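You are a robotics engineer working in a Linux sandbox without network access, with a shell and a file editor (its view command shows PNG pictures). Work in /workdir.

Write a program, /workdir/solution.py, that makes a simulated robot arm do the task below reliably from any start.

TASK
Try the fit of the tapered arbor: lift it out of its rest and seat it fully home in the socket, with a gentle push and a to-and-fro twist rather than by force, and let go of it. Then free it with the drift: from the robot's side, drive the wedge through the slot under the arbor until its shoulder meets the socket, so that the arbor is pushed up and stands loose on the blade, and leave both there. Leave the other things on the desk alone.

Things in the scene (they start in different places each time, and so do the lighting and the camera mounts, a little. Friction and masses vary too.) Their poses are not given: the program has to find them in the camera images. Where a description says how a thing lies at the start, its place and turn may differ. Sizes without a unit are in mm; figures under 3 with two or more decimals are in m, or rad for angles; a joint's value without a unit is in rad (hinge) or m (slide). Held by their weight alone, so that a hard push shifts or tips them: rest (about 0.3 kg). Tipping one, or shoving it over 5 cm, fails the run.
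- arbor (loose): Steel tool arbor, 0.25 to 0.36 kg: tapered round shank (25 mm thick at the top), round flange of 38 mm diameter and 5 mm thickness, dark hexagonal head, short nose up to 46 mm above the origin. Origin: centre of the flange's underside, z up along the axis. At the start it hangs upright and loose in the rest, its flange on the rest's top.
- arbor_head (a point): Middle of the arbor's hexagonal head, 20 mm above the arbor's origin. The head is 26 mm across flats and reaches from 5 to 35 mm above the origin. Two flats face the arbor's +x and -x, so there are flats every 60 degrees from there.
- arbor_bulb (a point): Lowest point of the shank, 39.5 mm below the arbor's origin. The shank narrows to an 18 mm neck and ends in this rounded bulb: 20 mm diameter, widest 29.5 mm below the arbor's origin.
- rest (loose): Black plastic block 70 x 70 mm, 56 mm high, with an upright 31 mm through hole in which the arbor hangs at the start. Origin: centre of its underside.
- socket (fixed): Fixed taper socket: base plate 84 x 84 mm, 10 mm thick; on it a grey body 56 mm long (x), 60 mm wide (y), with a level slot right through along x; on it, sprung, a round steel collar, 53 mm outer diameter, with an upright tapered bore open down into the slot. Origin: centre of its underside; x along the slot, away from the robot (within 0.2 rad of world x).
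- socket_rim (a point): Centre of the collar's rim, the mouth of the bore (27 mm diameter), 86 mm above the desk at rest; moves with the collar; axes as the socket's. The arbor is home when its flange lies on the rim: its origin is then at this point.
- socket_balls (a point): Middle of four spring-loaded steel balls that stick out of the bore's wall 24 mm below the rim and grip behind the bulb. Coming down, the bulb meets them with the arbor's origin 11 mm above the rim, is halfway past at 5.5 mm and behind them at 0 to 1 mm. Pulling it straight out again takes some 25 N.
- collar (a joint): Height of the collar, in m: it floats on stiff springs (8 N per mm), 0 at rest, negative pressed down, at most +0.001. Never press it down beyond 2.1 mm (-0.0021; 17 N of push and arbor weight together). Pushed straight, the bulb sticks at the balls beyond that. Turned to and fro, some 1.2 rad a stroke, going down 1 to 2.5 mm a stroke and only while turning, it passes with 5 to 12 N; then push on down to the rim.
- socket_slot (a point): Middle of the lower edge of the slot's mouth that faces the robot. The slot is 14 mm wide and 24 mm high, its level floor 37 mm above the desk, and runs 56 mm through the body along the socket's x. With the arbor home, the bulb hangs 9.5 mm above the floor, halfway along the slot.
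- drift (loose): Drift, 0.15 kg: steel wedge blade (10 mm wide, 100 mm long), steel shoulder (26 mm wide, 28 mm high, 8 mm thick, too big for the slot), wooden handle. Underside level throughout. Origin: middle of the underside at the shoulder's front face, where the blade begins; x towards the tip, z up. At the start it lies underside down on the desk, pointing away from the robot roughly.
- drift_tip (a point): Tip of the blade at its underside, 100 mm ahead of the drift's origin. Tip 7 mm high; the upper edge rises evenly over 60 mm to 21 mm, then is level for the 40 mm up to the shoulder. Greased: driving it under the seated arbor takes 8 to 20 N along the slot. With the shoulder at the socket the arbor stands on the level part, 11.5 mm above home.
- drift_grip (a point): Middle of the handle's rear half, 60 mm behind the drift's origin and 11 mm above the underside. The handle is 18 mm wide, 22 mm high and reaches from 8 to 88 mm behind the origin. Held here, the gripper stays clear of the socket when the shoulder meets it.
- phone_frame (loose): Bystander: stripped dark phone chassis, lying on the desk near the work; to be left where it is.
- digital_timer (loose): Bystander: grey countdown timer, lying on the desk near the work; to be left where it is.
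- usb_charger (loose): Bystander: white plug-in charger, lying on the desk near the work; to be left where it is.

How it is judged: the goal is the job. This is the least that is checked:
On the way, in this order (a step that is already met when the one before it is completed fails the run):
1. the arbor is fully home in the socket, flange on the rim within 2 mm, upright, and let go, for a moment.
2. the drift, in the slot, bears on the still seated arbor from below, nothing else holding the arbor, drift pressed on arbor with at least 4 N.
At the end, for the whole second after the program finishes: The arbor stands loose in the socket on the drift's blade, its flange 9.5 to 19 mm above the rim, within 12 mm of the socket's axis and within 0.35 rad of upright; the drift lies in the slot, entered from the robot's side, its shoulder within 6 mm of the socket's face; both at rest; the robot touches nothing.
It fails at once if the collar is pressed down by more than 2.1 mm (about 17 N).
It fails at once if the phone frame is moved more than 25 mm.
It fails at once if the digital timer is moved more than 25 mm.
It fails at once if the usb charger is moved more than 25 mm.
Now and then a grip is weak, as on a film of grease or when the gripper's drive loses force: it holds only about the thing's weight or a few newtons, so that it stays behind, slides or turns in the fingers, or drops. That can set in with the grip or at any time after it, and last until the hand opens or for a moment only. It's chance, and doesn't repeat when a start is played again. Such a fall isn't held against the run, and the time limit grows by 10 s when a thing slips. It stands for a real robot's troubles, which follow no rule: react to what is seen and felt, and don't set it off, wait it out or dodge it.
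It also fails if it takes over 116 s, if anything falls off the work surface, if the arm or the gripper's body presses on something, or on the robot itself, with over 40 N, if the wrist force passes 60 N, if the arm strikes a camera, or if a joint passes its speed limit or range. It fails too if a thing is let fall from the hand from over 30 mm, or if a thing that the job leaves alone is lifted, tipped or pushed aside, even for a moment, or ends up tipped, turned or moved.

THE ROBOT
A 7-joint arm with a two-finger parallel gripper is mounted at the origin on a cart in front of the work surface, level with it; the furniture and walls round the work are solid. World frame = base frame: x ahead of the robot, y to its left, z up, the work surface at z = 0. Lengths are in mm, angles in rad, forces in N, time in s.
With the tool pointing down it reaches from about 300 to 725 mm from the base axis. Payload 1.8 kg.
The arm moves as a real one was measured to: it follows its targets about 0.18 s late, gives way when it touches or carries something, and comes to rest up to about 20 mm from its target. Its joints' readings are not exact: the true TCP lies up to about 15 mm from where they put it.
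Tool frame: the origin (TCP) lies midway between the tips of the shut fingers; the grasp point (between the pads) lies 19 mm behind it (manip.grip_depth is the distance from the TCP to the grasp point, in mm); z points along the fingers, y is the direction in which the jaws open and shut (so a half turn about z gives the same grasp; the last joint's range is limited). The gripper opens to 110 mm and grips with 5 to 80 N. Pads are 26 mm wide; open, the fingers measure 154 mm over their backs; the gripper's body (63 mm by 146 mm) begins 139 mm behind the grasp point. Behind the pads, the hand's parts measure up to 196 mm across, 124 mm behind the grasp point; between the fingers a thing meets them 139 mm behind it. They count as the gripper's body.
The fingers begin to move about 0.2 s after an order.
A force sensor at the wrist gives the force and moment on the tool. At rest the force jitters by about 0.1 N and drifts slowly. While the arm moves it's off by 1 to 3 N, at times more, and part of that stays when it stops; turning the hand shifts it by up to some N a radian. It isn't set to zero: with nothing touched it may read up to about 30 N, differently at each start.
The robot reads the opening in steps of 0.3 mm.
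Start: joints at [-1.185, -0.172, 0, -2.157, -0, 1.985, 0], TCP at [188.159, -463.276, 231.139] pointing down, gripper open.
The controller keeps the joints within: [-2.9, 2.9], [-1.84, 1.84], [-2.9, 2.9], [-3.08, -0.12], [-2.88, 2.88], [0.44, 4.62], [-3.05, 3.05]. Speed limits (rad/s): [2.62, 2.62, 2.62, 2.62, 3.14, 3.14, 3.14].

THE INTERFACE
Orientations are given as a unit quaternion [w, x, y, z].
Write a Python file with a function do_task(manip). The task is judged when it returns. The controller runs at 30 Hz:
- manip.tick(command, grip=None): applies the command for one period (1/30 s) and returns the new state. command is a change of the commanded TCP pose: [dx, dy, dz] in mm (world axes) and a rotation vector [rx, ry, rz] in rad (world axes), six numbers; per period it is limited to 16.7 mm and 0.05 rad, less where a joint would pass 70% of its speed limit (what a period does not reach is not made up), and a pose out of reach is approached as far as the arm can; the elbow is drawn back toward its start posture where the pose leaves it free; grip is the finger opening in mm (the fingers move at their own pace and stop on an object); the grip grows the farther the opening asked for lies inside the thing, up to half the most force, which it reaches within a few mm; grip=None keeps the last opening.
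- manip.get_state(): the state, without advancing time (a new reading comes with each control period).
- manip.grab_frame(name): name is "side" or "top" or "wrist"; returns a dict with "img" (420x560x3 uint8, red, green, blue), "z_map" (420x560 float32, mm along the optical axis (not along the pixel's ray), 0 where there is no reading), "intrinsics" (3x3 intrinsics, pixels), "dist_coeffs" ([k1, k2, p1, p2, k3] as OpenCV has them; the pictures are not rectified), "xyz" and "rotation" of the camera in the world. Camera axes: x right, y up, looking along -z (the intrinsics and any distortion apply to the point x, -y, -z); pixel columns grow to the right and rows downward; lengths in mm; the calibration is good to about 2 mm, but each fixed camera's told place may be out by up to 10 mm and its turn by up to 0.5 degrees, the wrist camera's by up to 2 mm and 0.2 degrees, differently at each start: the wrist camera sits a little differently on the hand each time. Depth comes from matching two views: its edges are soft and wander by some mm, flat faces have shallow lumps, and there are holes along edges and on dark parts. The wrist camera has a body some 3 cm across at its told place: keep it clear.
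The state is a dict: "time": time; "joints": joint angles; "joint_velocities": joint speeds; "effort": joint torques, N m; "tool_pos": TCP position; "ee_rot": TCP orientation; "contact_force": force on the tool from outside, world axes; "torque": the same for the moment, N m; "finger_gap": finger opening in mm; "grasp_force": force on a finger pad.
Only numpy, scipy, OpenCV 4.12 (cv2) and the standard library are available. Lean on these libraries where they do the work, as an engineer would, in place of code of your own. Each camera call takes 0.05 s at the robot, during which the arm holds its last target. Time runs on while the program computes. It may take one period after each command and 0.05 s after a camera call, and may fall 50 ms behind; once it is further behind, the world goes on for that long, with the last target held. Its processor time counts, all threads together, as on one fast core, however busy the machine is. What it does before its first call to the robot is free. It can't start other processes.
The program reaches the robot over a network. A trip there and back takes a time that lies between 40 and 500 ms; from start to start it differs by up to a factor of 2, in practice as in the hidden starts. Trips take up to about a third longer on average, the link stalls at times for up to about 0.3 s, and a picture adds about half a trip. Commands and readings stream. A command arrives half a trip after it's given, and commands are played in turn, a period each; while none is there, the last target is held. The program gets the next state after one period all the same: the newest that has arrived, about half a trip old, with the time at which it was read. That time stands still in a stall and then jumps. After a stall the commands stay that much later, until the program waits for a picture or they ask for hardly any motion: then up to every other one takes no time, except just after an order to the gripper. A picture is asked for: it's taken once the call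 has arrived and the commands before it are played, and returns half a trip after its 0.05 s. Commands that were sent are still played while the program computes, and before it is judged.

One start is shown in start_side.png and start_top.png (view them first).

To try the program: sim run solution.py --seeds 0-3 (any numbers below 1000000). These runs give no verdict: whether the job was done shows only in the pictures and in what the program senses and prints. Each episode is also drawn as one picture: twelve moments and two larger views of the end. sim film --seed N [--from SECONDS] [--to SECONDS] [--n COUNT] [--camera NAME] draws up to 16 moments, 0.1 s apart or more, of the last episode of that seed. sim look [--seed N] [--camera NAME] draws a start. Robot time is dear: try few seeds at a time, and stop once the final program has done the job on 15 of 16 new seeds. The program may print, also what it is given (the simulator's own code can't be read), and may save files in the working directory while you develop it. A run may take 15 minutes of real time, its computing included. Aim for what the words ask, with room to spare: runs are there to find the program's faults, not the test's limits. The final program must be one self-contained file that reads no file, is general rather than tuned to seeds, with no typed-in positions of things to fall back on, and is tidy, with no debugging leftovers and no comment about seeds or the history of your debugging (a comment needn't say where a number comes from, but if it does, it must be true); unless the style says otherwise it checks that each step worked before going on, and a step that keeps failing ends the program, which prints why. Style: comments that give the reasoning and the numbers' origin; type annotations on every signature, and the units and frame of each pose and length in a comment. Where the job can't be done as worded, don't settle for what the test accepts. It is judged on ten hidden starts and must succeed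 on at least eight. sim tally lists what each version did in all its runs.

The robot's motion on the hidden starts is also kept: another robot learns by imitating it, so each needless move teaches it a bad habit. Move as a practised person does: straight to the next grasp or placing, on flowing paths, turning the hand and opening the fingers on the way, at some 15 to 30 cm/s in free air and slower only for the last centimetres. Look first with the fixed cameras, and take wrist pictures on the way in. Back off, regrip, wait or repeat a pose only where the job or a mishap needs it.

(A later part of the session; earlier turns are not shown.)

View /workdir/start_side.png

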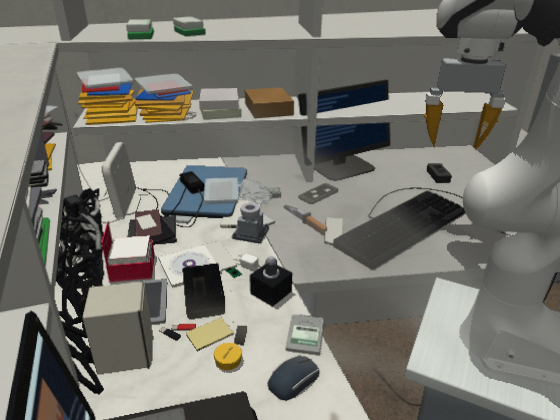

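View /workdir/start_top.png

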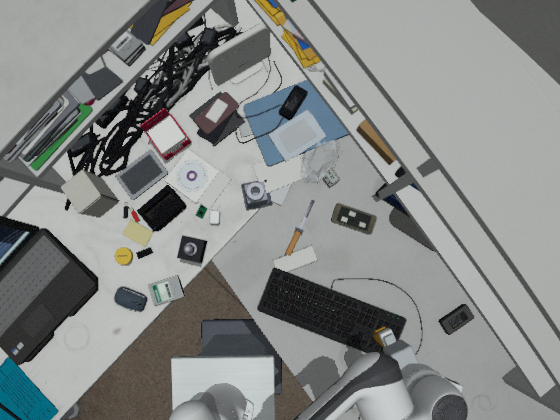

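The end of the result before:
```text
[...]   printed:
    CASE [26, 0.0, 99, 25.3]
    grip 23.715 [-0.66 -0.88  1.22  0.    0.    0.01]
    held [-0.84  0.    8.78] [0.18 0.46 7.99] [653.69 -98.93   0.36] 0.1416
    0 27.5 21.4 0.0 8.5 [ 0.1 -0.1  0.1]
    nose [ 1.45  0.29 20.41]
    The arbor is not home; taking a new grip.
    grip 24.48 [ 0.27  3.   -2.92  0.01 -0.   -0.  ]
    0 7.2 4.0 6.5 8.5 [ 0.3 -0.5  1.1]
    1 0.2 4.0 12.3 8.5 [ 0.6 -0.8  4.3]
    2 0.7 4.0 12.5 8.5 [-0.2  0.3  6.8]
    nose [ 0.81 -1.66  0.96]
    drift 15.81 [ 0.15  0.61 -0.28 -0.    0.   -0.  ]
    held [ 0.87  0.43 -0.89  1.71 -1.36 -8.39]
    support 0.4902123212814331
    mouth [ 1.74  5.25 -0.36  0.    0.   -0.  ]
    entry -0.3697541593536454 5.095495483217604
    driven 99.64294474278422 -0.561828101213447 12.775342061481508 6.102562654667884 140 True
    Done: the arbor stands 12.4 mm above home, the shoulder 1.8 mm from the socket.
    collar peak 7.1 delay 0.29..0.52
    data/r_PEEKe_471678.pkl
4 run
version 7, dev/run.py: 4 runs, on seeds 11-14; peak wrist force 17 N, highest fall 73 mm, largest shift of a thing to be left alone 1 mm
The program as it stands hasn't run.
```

```bash
cd /workdir; cat > dev/t6.py <<'E'
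from lib import *
ims=[]
for fn in sys.argv[1:]:
    log,fr=pickle.load(open(fn,'rb'))
    f=fr[-2][2];v=view(f);ims+=[f['img'][...,::-1].copy(),hcol(v.points[...,2],-5,70),cv2.resize(fr[-1][2]['img'][130:310,150:390,::-1],(560,420),interpolation=cv2.INTER_CUBIC)]
sheet(ims,'pics/m.png',3)
E
python3 dev/t6.py data/r_PEEKe_471256.pkl data/r_PEEKe_475002.pkl data/r_PEEKe_496220.pkl; python3 dev/pl.py data/r_PEEKe_475002.pkl 4.5 10
```

View /workdir/pics/m.png

```text
[('top', np.float64(0.5)), ('wrist', np.float64(4.0)), ('wrist', np.float64(7.9)), ('wrist', np.float64(8.4)), ('wrist', np.float64(9.8)), ('wrist', np.float64(10.8)), ('top', np.float64(10.8))]
```

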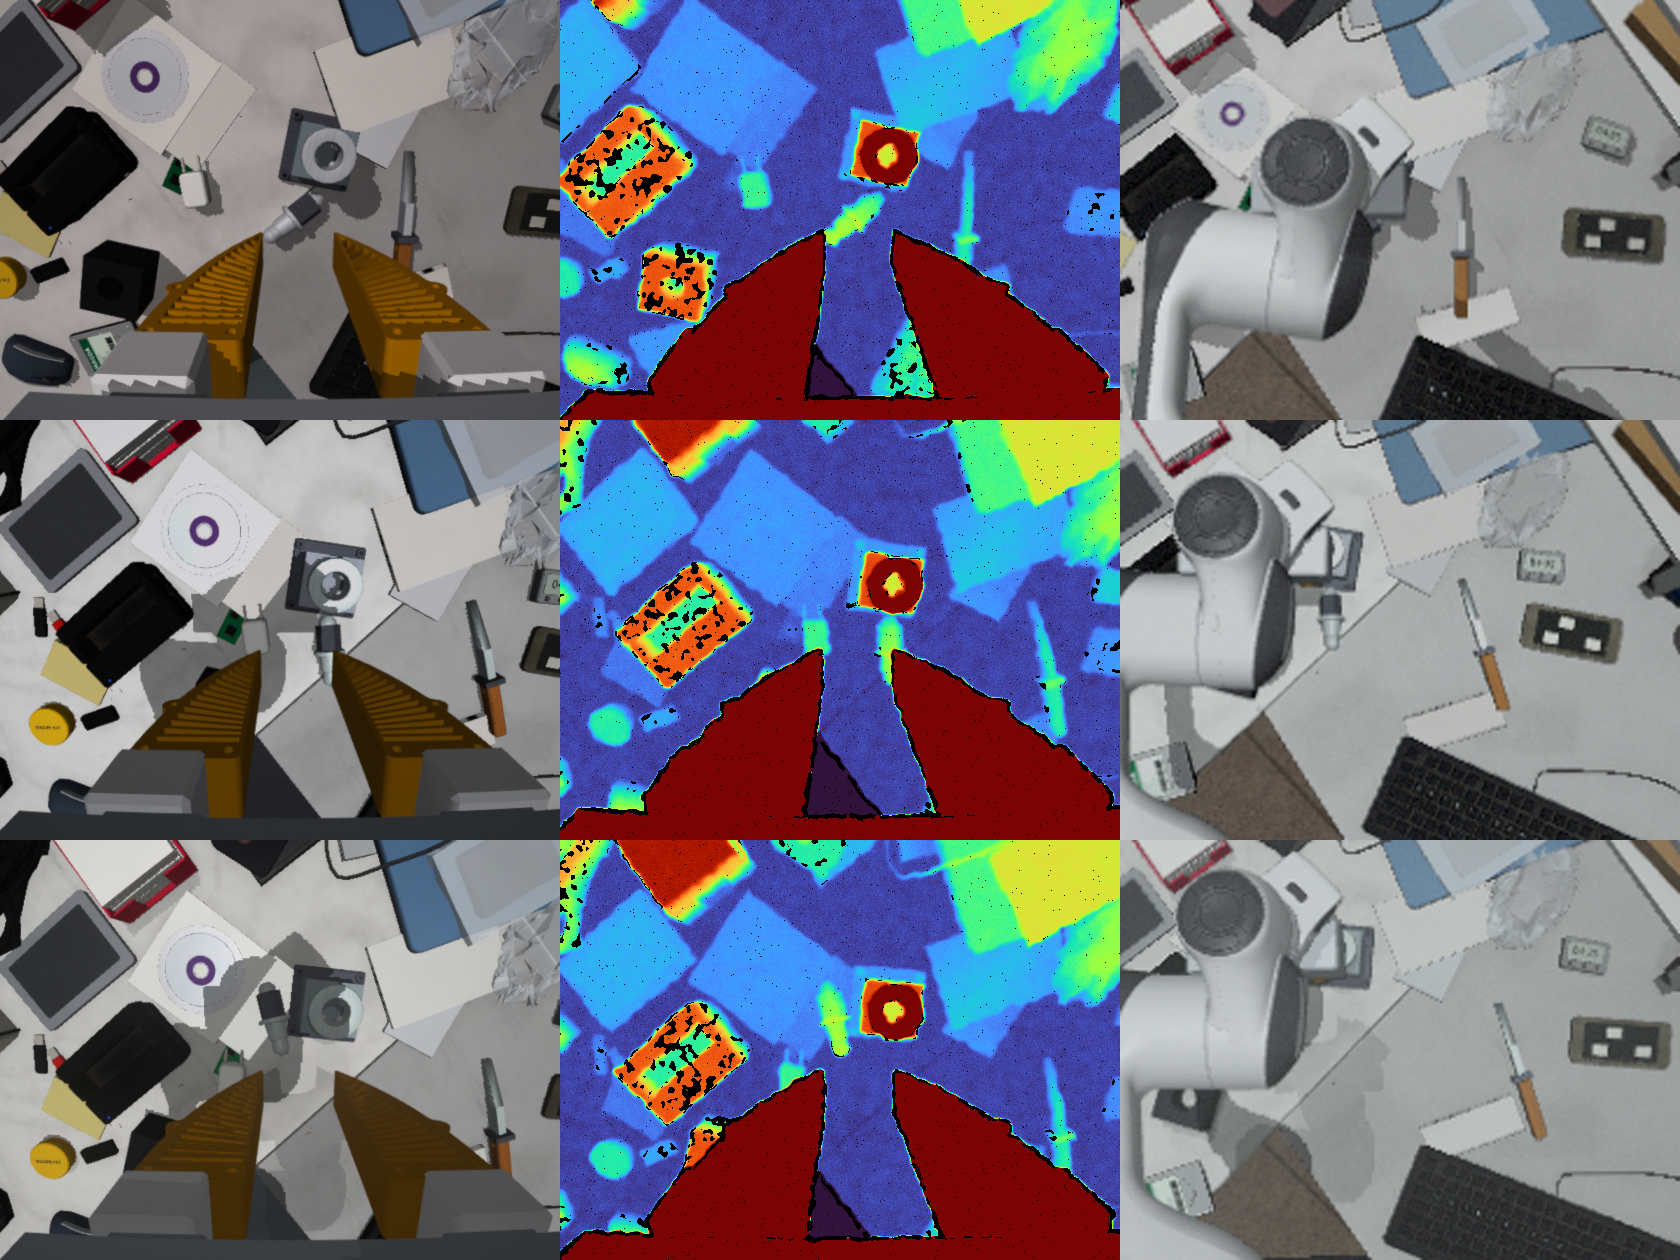

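```bash
cd /workdir; cat > dev/cal.py <<'E'
from lib import *
import io,contextlib
from scipy.optimize import least_squares
runs=[]
for fn in sorted(glob.glob('data/r_[bcd]_*')):
    log,fr=pickle.load(open(fn,'rb'));top=S.survey(fr[0][2]);pics=[]
    if len(fr)>7 and 'r_b' not in fn: fr=fr[:5]+(fr[5:7] if '493833' in fn else fr[-2:])
    so=None
    for k,(n,i,f) in enumerate(fr[1:7],1):
        cam=S.Pose(np.array(f['xyz']),q2R(f['rotation']));hand=cam@S.MOUNT.inverse();t,h=S.desk_level(f,cam,hand.p);v=view(f)
        q=log[min(i,len(log)-1)]['joints'].copy()
        for it in range(3): p,J,_=S.kinematics(q);q+=np.linalg.pinv(J)@(hand.minus(p)/S.TO_MM)
        obs=None
        with contextlib.redirect_stdout(io.StringIO()):
            if k==2: so=S.measure_socket(v,S.spot_socket(top));obs=so
            if k==5: so=S.measure_mouth(v,so);obs=v.fit(v.visible(np.vstack([S.BODY_EDGES,S.MOUTH_EDGES]),so),so,(1,1,0,0,0,.02))[0]@S.upright([-32,0,0],0)
            if k==6:
                e=v.visible(S.BODY_EDGES,so);obs=v.fit(e,so,(5,5,0,0,0,.02),9)[0]
        pics.append((q,hand.R.T@t.T@S.UP,v.hand.p[2],None if obs is None else v.hand.inverse()@obs,k))
    runs.append((pics,S.spot_socket(top)))
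def res(d,show=False,runs=runs):
    r=[]
    for pics,st in runs:
        P={};row=[]
        for q,n,z,obs,k in pics:
            T=S.kinematics(q+d)[0];nn=T.R@n;row+=[nn[0]*500,nn[1]*500,(T.p[2]-z)*.7]
            if obs is not None: P[k]=T@obs
        a=(P[5].p-P[2].at([-32,0,0]))[:2];b=(P[6].p-P[2].p)[:2];c=(P[2].p-st)[:2]
        row+=[*a,*b,*(c*.15),(P[5].yaw-P[2].yaw)*60];r+=row
        if show: print(a,b,c,np.array(row[:18]).reshape(6,3).mean(0)*[2,2,1.43])
    return np.r_[r,d*20]
res(np.zeros(7),True)
r=least_squares(res,np.zeros(7),loss='soft_l1');np.set_printoptions(precision=4);print(r.x);np.set_printoptions(precision=1);res(r.x,True)
E
python3 dev/cal.py
```

```text
[-0.33  8.5 ] [-0.19  7.28] [ -7.48 -15.03] [-8.13 15.79  5.54]
[1.08 9.15] [0.45 8.57] [ -7.14 -16.62] [-9.17 18.97  1.21]
[-1.61  7.35] [-0.98  6.26] [  7.   -27.62] [-9.   17.14  4.2 ]
[0.13 7.35] [-0.21  6.11] [ 11.43 -18.17] [-9.15 16.45  1.48]
[0.46 7.78] [0.14 6.87] [-0.01 -4.8 ] [-6.39 17.64  3.88]
[-1.37  7.54] [-0.82  7.12] [  7.03 -11.88] [-9.36 17.92  4.57]
[-1.3   8.69] [-0.99  7.27] [  1.78 -12.39] [-10.67  17.13   4.36]
[-0.87  7.22] [-0.77  6.04] [ -9.   -24.37] [-8.66 20.39  4.13]
[-0.01  7.94] [-0.11  7.25] [ 0.24 -9.34] [-7.23 16.85  4.83]
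[-0.93  8.86] [-0.08  7.14] [  2.22 -17.61] [-10.12  16.03   5.2 ]
[0.11 9.32] [0.08 7.79] [ -1.98 -15.89] [-7.53 18.52  4.07]
[ 0.0087  0.0044  0.0018 -0.0026  0.0237 -0.0049 -0.0117]
[-0.8  0. ] [-0.5  0. ] [-10.3   1.9] [ 0.2 -2.4  1.3]
[0.8 0.7] [0.2 1.2] [-10.4  -0.4] [-0.6  1.5 -2.8]
[-0.1  0.1] [ 0.2 -0.1] [  2.4 -11.5] [ 0.3 -0.4  0.1]
[ 0.3 -1.4] [ 0.1 -1.1] [ 6.9 -2. ] [ 0.7 -0.5 -2.7]
[0.5 0.1] [-0.   0.1] [-2.2 12.1] [ 0.4 -1.1 -0.2]
[0.1 0.1] [0.3 0.3] [1.7 3.1] [0.3 1.3 0.6]
[-0.9  0.1] [-0.6  0.1] [-2.9  3.8] [-0.9  0.1  0.2]
[-0.4  0.2] [-0.7 -0.1] [-10.3  -7.1] [-2.4  1.  -0.1]
[ 0.2 -0.1] [-0.   0.1] [-3.3  6.8] [ 0.9 -0.8  0.8]
[-0.9  0.3] [0.1 0. ] [-1.8 -1.3] [-0.7 -1.3  1.1]
[0.3 0.9] [0.3 0.6] [-6.   0.7] [ 1.3  0.9 -0.1]
```

```bash
cd /workdir; python3 - <<'E'
def sub(s,a,b):
    assert s.count(a)==1,(s.count(a),a); return s.replace(a,b)
s=open('src/b_arm.py').read()
s=sub(s,'''# The arm's springs and dry''','''# True minus read joint angles (rad), fitted to the desk and the socket as the wrist camera sees
# them from different poses. The pictures of each run measure what is left, about 1 to 3 mm.
JOINT_ERRORS = np.array([0.0087, 0.0044, 0.0018, -0.0026, 0.0237, -0.0049, -0.0117])
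# The arm's springs and dry''')
s=sub(s,'"""The TCP\'s pose as the readings have it, and the Jacobians (m, rad) of TCP and flange."""','"""The TCP\'s pose (base frame) for joint angles (rad), and the Jacobians (m, rad) of TCP and flange."""')
s=sub(s,'''creep: tuple[float, float] = (0.0, 1.0), turned_by: float = 1.0)''','''creep: tuple[float, float] = (0.0, 1.0), turned_by: float = 1.0, turn_speed: float = TURN_SPEED)''')
s=sub(s,'speed = min(speed, TURN_SPEED *','speed = min(speed, turn_speed *')
s=sub(s,'speed is in mm/s and ramp in s. creep','speed is in mm/s, turn_speed in rad/s, ramp in s. creep')
a=s.index("        self.manip = manip");b=s.index("        self._sliding = np.zeros(7)")
s=s[:a]+'''        self.manip = manip
        self._take(manip.get_state())
        # The readings, corrected by JOINT_ERRORS, still differ from the world by a tilt of the hand
        # and a height (mm). Both are found from the desk in each wrist picture.
        self.tilt = np.eye(3)
        self.height_error = 0.0
        self.round_trip = 0.3  # s; measured by each picture
        self.weight = 0.0  # N, of the thing in the hand
        # The controller's target, in the frame of the uncorrected readings.
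        self._command = Pose(np.array(self.state["tool_pos"], float), from_quaternion(self.state["ee_rot"]))
        self._goals: deque[Pose] = deque([self._reading], maxlen=45)  # corrected readings' frame
        self._joints = self.state["joints"] + JOINT_ERRORS  # rad, that reach the newest goal
'''+s[b:]
s=sub(s,'''    def _reading(self) -> Pose:
        return Pose(np.array(self.state["tool_pos"], float), from_quaternion(self.state["ee_rot"]))
''','''    def _take(self, state: dict) -> None:
        self.state = state
        self._reading, self._jacobian, _ = kinematics(state["joints"] + JOINT_ERRORS)
''')
s=sub(s,'return self._to_world(self._reading())','return self._to_world(self._reading)')
s=sub(s,'reading = self._reading()','reading = self._reading')
s=sub(s,'self.state = self.manip.tick(change, grip)','self._take(self.manip.tick(change, grip))')
s=sub(s,'self.state = self.manip.get_state()','self._take(self.manip.get_state())')
s=sub(s,'give = TO_MM * (jacobian @ np.linalg.solve(springs, torque))','offset = TO_MM * (jacobian @ (np.linalg.solve(springs, torque) - JOINT_ERRORS))')
s=sub(s,'goal.plus(give + self._trim)','goal.plus(offset + self._trim)')
s=sub(s,'''        camera = Pose(np.array(frame["xyz"], float), from_quaternion(frame["rotation"]))
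        hand = camera @ MOUNT.inverse()
        self.tilt, self.height_error = desk_level(frame, camera, hand.p)
''','''        hand = (told_pose(frame) @ MOUNT.inverse()).plus(TO_MM * (self._jacobian @ JOINT_ERRORS))
        self.tilt, self.height_error = desk_level(frame, hand @ MOUNT, hand.p)
''')
# contact force that allows for the weight carried
s=sub(s,'''        self._forces: deque[Array] = deque([self.state["contact_force"]], maxlen=4)
''','''        self._forces: deque[Array] = deque([self._sensed()], maxlen=4)
''')
s=sub(s,'''        self._forces.append(self.state["contact_force"])
        if len(self._unloaded) < 8:
            self._unloaded.append(self.state["contact_force"])''','''        self._forces.append(self._sensed())
        if len(self._unloaded) < 8:
            self._unloaded.append(self._sensed())''')
s=sub(s,'self._forces.extend([self.state["contact_force"]] * 4)','self._forces.extend([self._sensed()] * 4)')
s=sub(s,'''    def _to_world(self''','''    def _sensed(self) -> Array:
        """The wrist force (N, world axes) without the weight that is carried."""
        return self.state["contact_force"] + UP * self.weight

    def _to_world(self''')
s=sub(s,'"""Smoothed force (N, world axes) on the tool since zero_force."""','"""Smoothed force (N, world axes) of contacts on the hand and what it holds."""')
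s=sub(s,'''    def zero_force(self) -> None:
        """Take the next readings as zero: after a picture, the delay keeps the arm at rest for them."""
        self._unloaded = []

''','')
s=sub(s,'''        self._goals.extend([self._goals[-1]] * round(self.delay / DT))
''','''        self._goals.extend([self._goals[-1]] * round(self.delay / DT))
        # The delay keeps it at rest for the next readings, which makes them a good zero.
        self._unloaded = []
''')
open('src/b_arm.py','w').write(s)

s=open('src/c_see.py').read()
s=sub(s,'''def camera_points(''','''def told_pose(frame: dict) -> Pose:
    """The camera's world pose as the picture gives it."""
    return Pose(np.array(frame["xyz"], float), from_quaternion(frame["rotation"]))


def camera_points(''')
s=sub(s,'''    camera = Pose(np.array(frame["xyz"], float), from_quaternion(frame["rotation"]))
    below''','''    camera = told_pose(frame)
    below''')
s=sub(s,'''def measure_socket(''','''def lying(origin: Sequence[float], heading: float) -> Pose:
    """World pose of the arbor on its side, with its origin at x, y (mm) and its nose towards heading (rad).

    It rests on the flange's edge and on the head's end, which dips its nose.
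    """
    return Pose(np.array([origin[0], origin[1], 19.0]), turn(UP * heading) @ turn([0, np.pi / 2 + NOSE_DIP, 0]))


def find_fallen_arbor(view: View, around: Array, reach: float, headings: Array) -> Optional[Pose]:
    """World pose of the arbor on its side within reach (mm) of a world position (mm), or None.

    Its top surface, turned to each of the headings (rad), is slid over a map of heights.
    """
    cell, floor = 2.0, 11.0  # mm; heights count from above the papers and the socket's plate
    size = 2 * round((reach + 56) / cell) + 1
    corner = around[:2] - size // 2 * cell
    points = view.near(around, reach + 56, -10, RIM + 10)
    cells = np.clip(np.round((points[:, :2] - corner) / cell).astype(int), 0, size - 1) @ [size, 1]
    counts = np.bincount(cells, minlength=size * size).reshape(size, size)
    sums = np.bincount(cells, np.clip(points[:, 2], floor, 48), size * size).reshape(size, size)
    heights, seen = (sums / np.maximum(counts, 1)).astype(np.float32), (counts > 0).astype(np.float32)
    x, y = np.meshgrid(*[np.arange(-28, 29) * cell] * 2, indexing="ij")
    best, least = None, 6.0 ** 2  # mm^2, mean squared misfit
    for heading in headings:
        along, across = x * np.cos(heading) + y * np.sin(heading), y * np.cos(heading) - x * np.sin(heading)
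        radius = np.interp(along, *ARBOR_PROFILE, left=0, right=0)
        inside = np.abs(across) < radius
        top = 19 - NOSE_DIP * along + np.sqrt(np.maximum(radius ** 2 - across ** 2, 0))
        model = cv2.GaussianBlur(np.where(inside, np.maximum(top, floor), floor).astype(np.float32), (0, 0), 1.0)
        window = cv2.dilate(inside.astype(np.float32), np.ones((7, 7), np.uint8))
        squares, products, models, covered = (
            cv2.filter2D(image, -1, window * model ** power, borderType=cv2.BORDER_CONSTANT)
            for image, power in ((heights ** 2, 0), (heights, 1), (seen, 2), (seen, 0)))
        misfit = np.where(covered > 0.75 * window.sum(), (squares - 2 * products + models) / np.maximum(covered, 1), np.inf)
        if misfit.min() < least:
            least = misfit.min()
            best = lying(corner + cell * np.array(np.unravel_index(np.argmin(misfit), misfit.shape)), heading)
    print("fallen", least ** .5, best and best.p, best and best.R[:, 2]) #DEV
    return best


def measure_socket(''')
open('src/c_see.py','w').write(s)
s=open('src/a_head.py').read()
s=sub(s,'''BALLS_MET =''','''# Arbor z and radius along the arbor; the nose's cone is measured in wrist pictures.
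ARBOR_PROFILE = ([-BULB, -36, -29.5, -22, 0, 0.1, 5, 5.1, 35, 35.1, NOSE], [0, 7.5, 10, 9, 12.5, 19, 19, 14, 14, 12, 7])
NOSE_DIP = 0.17  # rad, of the arbor on its side: the radius falls by 5 mm over the head's 30 mm
BALLS_MET =''')
open('src/a_head.py','w').write(s)

s=open('src/d_task.py').read()
s=s.replace('        arm.zero_force()\n','')
s=sub(s,'''    """Take the open hand to a world pose, finishing straight down and slowly."""
    above = grasp.p + UP * 0.75 * max(0.0, arm.goal.p[2] - grasp.p[2])
    arm.follow(curve(arm.goal, grasp, [above], speed=150, ramp=0.5, creep=(6, 35), turned_by=0.75), OPENING)
''','''    """Take the open hand down to a world pose, finishing slowly; it stops if a finger lands on something."""
    above = grasp.p + UP * 0.75 * max(0.0, arm.goal.p[2] - grasp.p[2])
    path = curve(arm.goal, grasp, [above], speed=150, ramp=0.5, creep=(6, 35), turned_by=0.75)
    arm.follow(path, opening, stop=lambda: arm.force[2] > 12)
''').replace('def reach_down(arm: Arm, grasp: Pose)','def reach_down(arm: Arm, grasp: Pose, opening: float = OPENING)')
s=sub(s,'''def carry_into_bore(arm: Arm, held: Pose, place: Array) -> Optional[tuple[Pose, Pose]]:
    """Bring the arbor, held (tool frame), into the socket near the world position place (mm).

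    Returns the socket's world pose and the arbor's in the tool frame, or None if it was lost.
    """''','''def carry_into_bore(arm: Arm, held: Pose, socket: Pose) -> tuple[Pose, Optional[Pose]]:
    """Bring the arbor, held (tool frame), into the socket near a world pose.

    Returns both poses as last measured; the arbor's is None if it was lost.
    """''')
a=s.index('    # The picture is taken just short');b=s.index('def strokes')
t=s[a:b].replace('way = (place - ','way = (socket.p - ').replace('hand_down(place - short','hand_down(socket.p - short').replace('measure_socket(view, place)','measure_socket(view, socket.p)').replace('return None','return socket, None')
s=s[:a]+t+s[b:]
s=sub(s,'''            done = home or not gripping(arm, HEAD_WIDTH)
''','''            # A weak grip cannot twist, but it is kept until the arbor stands on the balls.
            standing = touched and (load > 2 or height() < BALLS_MET + 1)
            done = home or not holding(arm, HEAD_WIDTH) or (standing and not gripping(arm, HEAD_WIDTH))
''')
a=s.index('def recover_arbor');b=s.index('# ---------------------------------------------------------------- the drift')
s=s[:a]+'''def take_fallen_arbor(arm: Arm, guess: Pose, tilt: Array, at: Sequence[float]) -> Optional[Pose]:
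    """Grasp the head of the arbor that lies near a world pose; its pose in the tool frame, or None.

    The hand is turned off the vertical by tilt (rotation vector, world axes). at gives the TCP's
    place (mm): along the arbor's axis, and above the desk.
    """
    def grasp(arbor: Pose, rotation: Array) -> Pose:
        # Of the two headings along the arbor, the one nearer the hand's own.
        yaw = arm.goal.yaw + wrap(arbor.yaw_of_nose - arm.goal.yaw, np.pi)
        return Pose(np.r_[arbor.at([0, 0, at[0]])[:2], at[1]], turn(rotation) @ hand_down(UP, yaw).R)

    lookout = grasp(guess, np.zeros(3))
    lookout = lookout.shifted(UP * (RIM + 20 - at[1]) - 15 * lookout.R[:, 0])
    arm.follow(curve(arm.goal, lookout, [np.r_[arm.goal.p[:2], lookout.p[2]]]), OPENING + 15, leaving=True)
    arbor = find_fallen_arbor(arm.look(), guess.p, 30, guess.yaw_of_nose + np.linspace(-0.5, 0.5, 21))
    if arbor is None:
        return None
    # The opening is kept small, as it may lie close beside the socket.
    reach_down(arm, grasp(arbor, tilt), HEAD_WIDTH + 17)
    if not close_on(arm, HEAD_WIDTH):
        return None
    arm.weight = ARBOR_WEIGHT
    held = arm.pose.inverse() @ arbor
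    return Pose(held.p * [1, 0, 1], held.R)


def stand_arbor_up(arm: Arm, arbor: Pose, rest: Array, socket: Pose, clearing: Array) -> bool:
    """Put the arbor, on its side at a world pose, back in the rest; False if it is lost again.

    Standing it up takes 100 degrees, which the wrist can only do as a roll from left to right. So
    it is first laid nose to the left at the free world position clearing (mm, as is rest).
    """
    def carry(end: Pose, via: Sequence[Array], **pace: Any) -> bool:
        path = curve(arm.goal, end @ held.inverse(), via, **pace)
        return arm.follow(path, leaving=True, stop=lambda: not holding(arm, HEAD_WIDTH))

    away = (arbor.at([0, 0, 20]) - socket.p) * [1, 1, 0]
    distance = np.linalg.norm(away)
    # Near the socket the hand leans away from it, so that the fingers' backs pass its body.
    lean = 0.3 if distance < 90 else 0.0
    held = take_fallen_arbor(arm, arbor, np.cross(UP, away / distance) * lean, (21, 9 + 10 * lean))
    if held is None:
        return False
    laid = lying(clearing, np.pi / 2)
    over = [np.r_[arm.goal.p[:2], RIM + 40]] * 2 + [(laid @ held.inverse()).p + UP * 90]
    if not carry(laid.shifted(UP * 1.5), over, speed=200, creep=(8, 35), turned_by=0.8):
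        return False
    let_go(arm)

    # At 0.8 rad the hand's body and camera pass above socket and rest, and the fingertips' corners
    # clear both desk and flange.
    held = take_fallen_arbor(arm, laid, np.array([-0.8, 0, 0]), (19, 13))
    if held is None:
        return False
    roll = turn([np.pi / 2 + NOSE_DIP, 0, 0])
    above = Pose(rest + UP * (REST_TOP + BULB + 20), roll @ laid.R)
    # The wrist's joints turn faster than the hand in this roll, hence the lower turning speed.
    if not carry(above, [arm.goal.p + UP * 130], speed=200, turn_speed=0.8):
        return False
    for aside in ([0, 0], [0, 7], [0, -7], [7, 0], [-7, 0]):
        start = above.shifted([*aside, 0]) @ held.inverse()
        arm.follow(curve(arm.goal, start, speed=100))
        arm.look()
        end = start.shifted(-UP * (BULB + 17))
        arm.follow(curve(start, end, speed=45, ramp=0.4),
                   stop=lambda: arm.force[2] > 5 or not holding(arm, HEAD_WIDTH))
        if arm.pose.p[2] < end.p[2] + 25 or arm.goal.p[2] < end.p[2] + 0.5:
            arm.hold(lambda: arm.pose.p[2] < end.p[2] + 4, arm.delay)
        if arm.pose.p[2] < end.p[2] + 15 or not holding(arm, HEAD_WIDTH):
            let_go(arm)
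            arm.follow(curve(arm.goal, arm.goal.shifted(UP * 40 - 35 * arm.goal.R[:, 2])), leaving=True)
            return True
        print("The bulb missed the rest's hole; trying beside it.")
    raise Failure("the arbor does not go back into the rest")


def recover_arbor(arm: Arm, rest: Array, socket: Pose, clearing: Array) -> Pose:
    """Find the arbor after the hand has lost it, stand it up if it has fallen, and return its world pose.

    rest and clearing, a free place on the desk, are world positions (mm); socket is a world pose.
    """
    middle = (rest + socket.p) / 2
    for _ in range(3):
        let_go(arm)
        # From behind, so that what lay under the hand shows ahead of the fingers; then from farther back.
        for place in (arm.pose.p[:2] - [60, 0], middle[:2] - [130, 0], middle[:2]):
            lookout = hand_down([*place, 200], 0.0)
            arm.follow(curve(arm.goal, lookout, [np.r_[arm.goal.p[:2], 180]] * 2, turn_speed=0.8), leaving=True)
            view = arm.look()
            for holder, top in ((rest, REST_TOP), (socket.p, RIM)):
                nose = find_nose(view, holder, 28, top + NOSE - 8, top + NOSE + 25)
                if nose is not None:
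                    return sight_arbor(arm, nose, [])
            fallen = find_fallen_arbor(view, middle, 210, np.arange(32) * np.pi / 16)
            if fallen is not None:
                break
        else:
            raise Failure("the arbor is nowhere to be seen")
        print("The arbor has fallen over; standing it up in the rest.")
        if stand_arbor_up(arm, fallen, rest, socket, clearing):
            return sight_arbor(arm, rest + UP * (REST_TOP + NOSE), [], turn_speed=0.8)
    raise Failure("the fallen arbor could not be stood up")


def seat_arbor(arm: Arm, rest: Array, socket: Pose, drift: Pose) -> Pose:
    """Seat the arbor and let go of it; returns the socket's measured world pose.

    rest (mm), socket and drift are the top camera's rough world position and poses.
    """
    arbor = sight_arbor(arm, rest + UP * (REST_TOP + NOSE), [rest + [-30, -130, 175]])
    rest = arbor.p * [1, 1, 0]
    clearing = (rest + drift.p) / 2
    for _ in range(5):
        in_socket = np.linalg.norm((arbor.p - socket.p)[:2]) < 40
        if in_socket:
            # It may lean in the bore, but it is to be twisted about the socket's axis.
            arbor = upright([*socket.p[:2], arbor.p[2]], arbor.yaw)
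        held = grasp_arbor(arm, arbor)
        print("grip", arm.gap, arm.goal.minus(arm.pose)) #DEV
        if held is not None and not in_socket:
            socket, held = carry_into_bore(arm, held, socket)
        if held is not None:
            rim = socket.at([0, 0, RIM])
            twist_home(arm, rim, held)
            nose = find_nose(let_go(arm), rim, 9, RIM + NOSE - 8, RIM + NOSE + 25)
            print("nose", nose - rim - UP * NOSE) #DEV
            if nose is not None and nose[2] - NOSE - rim[2] < 1.5:
                return socket
        print("The arbor needs a new grip.")
        # Mostly it still stands between the fingers, in the rest or in the socket.
        if arm.gap < OPENING - 12:
            let_go(arm)
        view = arm.look()
        nose = find_nose(view, view.hand.p, 16, max(view.hand.p[2], REST_TOP + NOSE - 8), view.hand.p[2] + NOSE + 10)
        arbor = recover_arbor(arm, rest, socket, clearing) if nose is None else measure_arbor(view, nose)
    raise Failure("the arbor could not be seated in five grips")


'''+s[b:]
s=s.replace('''    for _ in range(3):
        let_go(arm)
        # From behind''','''    for _ in range(3):
        if arm.gap < OPENING - 12:
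            let_go(arm)
        # From behind''')
s=s.replace('arbor.yaw_of_nose','nose_heading(arbor)').replace('guess.yaw_of_nose','nose_heading(guess)')
s=sub(s,'def take_fallen_arbor(','''def nose_heading(arbor: Pose) -> float:
    """The direction (rad, world) in which the nose of the arbor at a lying world pose points."""
    return float(np.arctan2(arbor.R[1, 2], arbor.R[0, 2]))


def take_fallen_arbor(''')
s=sub(s,'def sight_arbor(arm: Arm, nose: Array, via: Sequence[Array])','def sight_arbor(arm: Arm, nose: Array, via: Sequence[Array], turn_speed: float = TURN_SPEED)')
s=sub(s,'via, speed=290), OPENING)','via, speed=290, turn_speed=turn_speed), OPENING)')
s=sub(s,'''        rest, place, drift = spot_rest(top), spot_socket(top), spot_drift(top)
        socket = seat_arbor(arm, rest, place)
''','''        drift = spot_drift(top)
        socket = seat_arbor(arm, spot_rest(top), upright(spot_socket(top), 0.0), drift)
''')
# drift recovery
s=sub(s,'''        # Straight up first, which takes the fingers off the arbor; only as high as the way is long.
        rise = UP * min(80.0, 0.4 * np.linalg.norm(lookout.p - arm.goal.p))
        via = [arm.goal.p + rise] * 2 + [lookout.p + rise]
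        arm.follow(curve(arm.goal, lookout, via, ramp=0.8), OPENING, leaving=True)
''','''        # Straight up first, which takes the fingers off the arbor or off the desk.
        rise = UP * 80 if arm.goal.p[2] > RIM else UP * max(0.0, lookout.p[2] - arm.goal.p[2])
        via = [arm.goal.p + rise] * 2 + [np.r_[lookout.p[:2], lookout.p[2] + 80 * (arm.goal.p[2] > RIM)]]
        arm.follow(curve(arm.goal, lookout, via, ramp=0.8), OPENING, leaving=True)
''')
s=sub(s,'''        let_go(arm)
        if held is not None:
            below = arm.pose @ held
            drift = upright(below.p * [1, 1, 0], below.yaw)
''','''        view = let_go(arm)
        try:
            drift = spot_drift(view, drift.p, 400)
        except Failure:  # then the fingers hide it
            below = view.hand @ HANDLE_GRASP.inverse()
            drift = upright(below.p * [1, 1, 0], below.yaw)
''')
s=sub(s,'drift = spot_drift(view, guess.p)','drift = spot_drift(view, guess.p, 120)')
s=sub(s,'''    if not carry_to_slot(arm, held, socket @ SLOT):
        return None
''','''    def lay_back(held: Pose) -> None:
        if holding(arm, HANDLE_WIDTH):
            print("The drift is slipping in the fingers; laying it back.")
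            end = spot.shifted(UP * 1.5) @ TIP
            lift = UP * min(30.0, 0.3 * np.linalg.norm((arm.goal @ held @ TIP).p - end.p))
            move_tip(arm, held, end, [end.p + lift], 180, holding)

    if not carry_to_slot(arm, held, socket @ SLOT):
        return lay_back(held)
''')
s=sub(s,'''        if not holding(arm, HANDLE_WIDTH):
            return None
        if seen is None or abs((seen.inverse() @ HANDLE_GRASP.inverse()).R[2, 0]) > 0.12:
            print("The drift has turned in the fingers; laying it back.")
            held = seen or held
            end = spot.shifted(UP * 2) @ TIP
            move_tip(arm, held, end, [(socket @ SLOT).at([-45, 0, 0]), end.p + UP * 30], speed=180)
            return None
''','''        if seen is None or not gripping(arm, HANDLE_WIDTH) or abs((HANDLE_GRASP @ seen).R[2, 0]) > 0.12:
            return lay_back(seen or held)
''')
s=sub(s,'''speed: float) -> bool:
    """Take the tip of the drift, held (tool frame), to a world pose at speed (mm/s); False if it is lost."""''','''speed: float,
             needed: Callable[[Arm, float], bool]) -> bool:
    """Take the tip of the drift, held (tool frame), to a world pose at speed (mm/s).

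    False if it stopped because the grip fell short of what is needed: holding or gripping.
    """''')
s=sub(s,'stop=lambda: not holding(arm, HANDLE_WIDTH))','stop=lambda: not needed(arm, HANDLE_WIDTH))')
s=sub(s,'via, speed=220)','via, 220, gripping)')
s=sub(s,'[], speed=80):','[], 80, holding):')
open('src/d_task.py','w').write(s)
s=open('src/c_see.py').read()
s=sub(s,'expected: Optional[Array] = None) -> Pose:','expected: Optional[Array] = None, within: float = 0.0) -> Pose:')
s=sub(s,'With an expected world position (mm), a handle that is partly hidden will do.','Within a distance (mm) of an expected world position (mm), a partly hidden handle will do.')
s=sub(s,'expected[:2]) < 100)','expected[:2]) < within)')
open('src/c_see.py','w').write(s)
s=open('dev/lib.py').read()
s=s.replace('''def view(f):
    cam=S.Pose(np.array(f['xyz']),q2R(f['rotation']));hand=cam@S.MOUNT.inverse();t,h''','''def view(f,q=None):
    cam=S.Pose(np.array(f['xyz']),q2R(f['rotation']));hand=cam@S.MOUNT.inverse()
    if q is not None: hand=hand.plus(S.TO_MM*(S.kinematics(q)[1]@S.JOINT_ERRORS));cam=hand@S.MOUNT
    t,h''')
open('dev/lib.py','w').write(s)
E
cat > dev/t7.py <<'E'
from lib import *
from fake import Fake
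ims=[]
prof=np.array([[s*r,0,z,0,0,1] for z in np.arange(-39,46,2) for r in [np.interp(z,*S.ARBOR_PROFILE)] for s in(-1,1)])[:,[1,0,2,3,4,5]]
for fn in sorted(glob.glob('data/r_PEEKe*')):
    log,fr=pickle.load(open(fn,'rb'));top=S.survey(fr[0][2]);mid=(S.spot_rest(top)+S.spot_socket(top))/2
    for k in (1,-2):
        v=view(fr[k][2]);t=time.process_time();a=S.find_fallen_arbor(v,mid,210,np.arange(32)*np.pi/16);print(time.process_time()-t)
        if a: a=S.find_fallen_arbor(v,a.p,30,S.nose_heading(a)+np.linspace(-.5,.5,21));ims.append(draw(v,[(prof,a)],a.p,50))
sheet(ims,'pics/m.png',3)
for yaw in (np.pi/2,-np.pi/2):
    m=Fake();a=S.Arm(m);hd=S.hand_down;R=hd([0,0,0],yaw).R
    a.follow(S.curve(a.goal,hd([550,0,100],0)));a.follow(S.curve(a.goal,hd([515,-80,100],yaw)))
    for p,r,ts in (([515,-70,13],-.8,1.3),([500,110,135],.94,.8),([500,110,78],.94,.8),([500,80,140],.94,1.3),None) [:4]:
        n=len(m.hist);a.follow(S.curve(a.goal,S.Pose(np.array(p,float),S.turn([r,0,0])@R),speed=150,turn_speed=ts,turned_by=.75 if ts>1 else 1));a.hold(lambda:0,.6)
        print(m.q,np.abs([h['joint_velocities'] for h in m.hist[n:]]).max(0),a.goal.minus(a.pose), [T[:3,3].round() for T in fk(m.q,True)][3:6:2])
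    n=len(m.hist);a.follow(S.curve(a.goal,hd([490,104,137],0),turn_speed=.8));a.hold(lambda:0,.6);print(m.q,np.abs([h['joint_velocities'] for h in m.hist[n:]]).max(0),a.goal.minus(a.pose))
E
python3 dev/t7.py
```

View /workdir/pics/m.png

```text
fallen 6.0 None None
1.2239697079999998
fallen 3.325229 [553.74 -93.54  19.  ] [ 0.55 -0.82 -0.17]
1.1782666300000004
fallen 2.513151 [553.74 -93.54  19.  ] [ 0.63 -0.76 -0.17]
fallen 6.0 None None
1.0510459699999997
fallen 6.0 None None
1.0642548170000001
fallen 6.0 None None
1.0387096080000005
fallen 5.430733 [ 770.51 -167.35   19.  ] [-0.82 -0.55 -0.17]
1.042100219
fallen 6.0 None None
Traceback (most recent call last):
  File "/workdir/dev/t7.py", line 9, in <module>
    if a: a=S.find_fallen_arbor(v,a.p,30,S.nose_heading(a)+np.linspace(-.5,.5,21));ims.append(draw(v,[(prof,a)],a.p,50))
                                                                                                                ^^^
AttributeError: 'NoneType' object has no attribute 'p'
```

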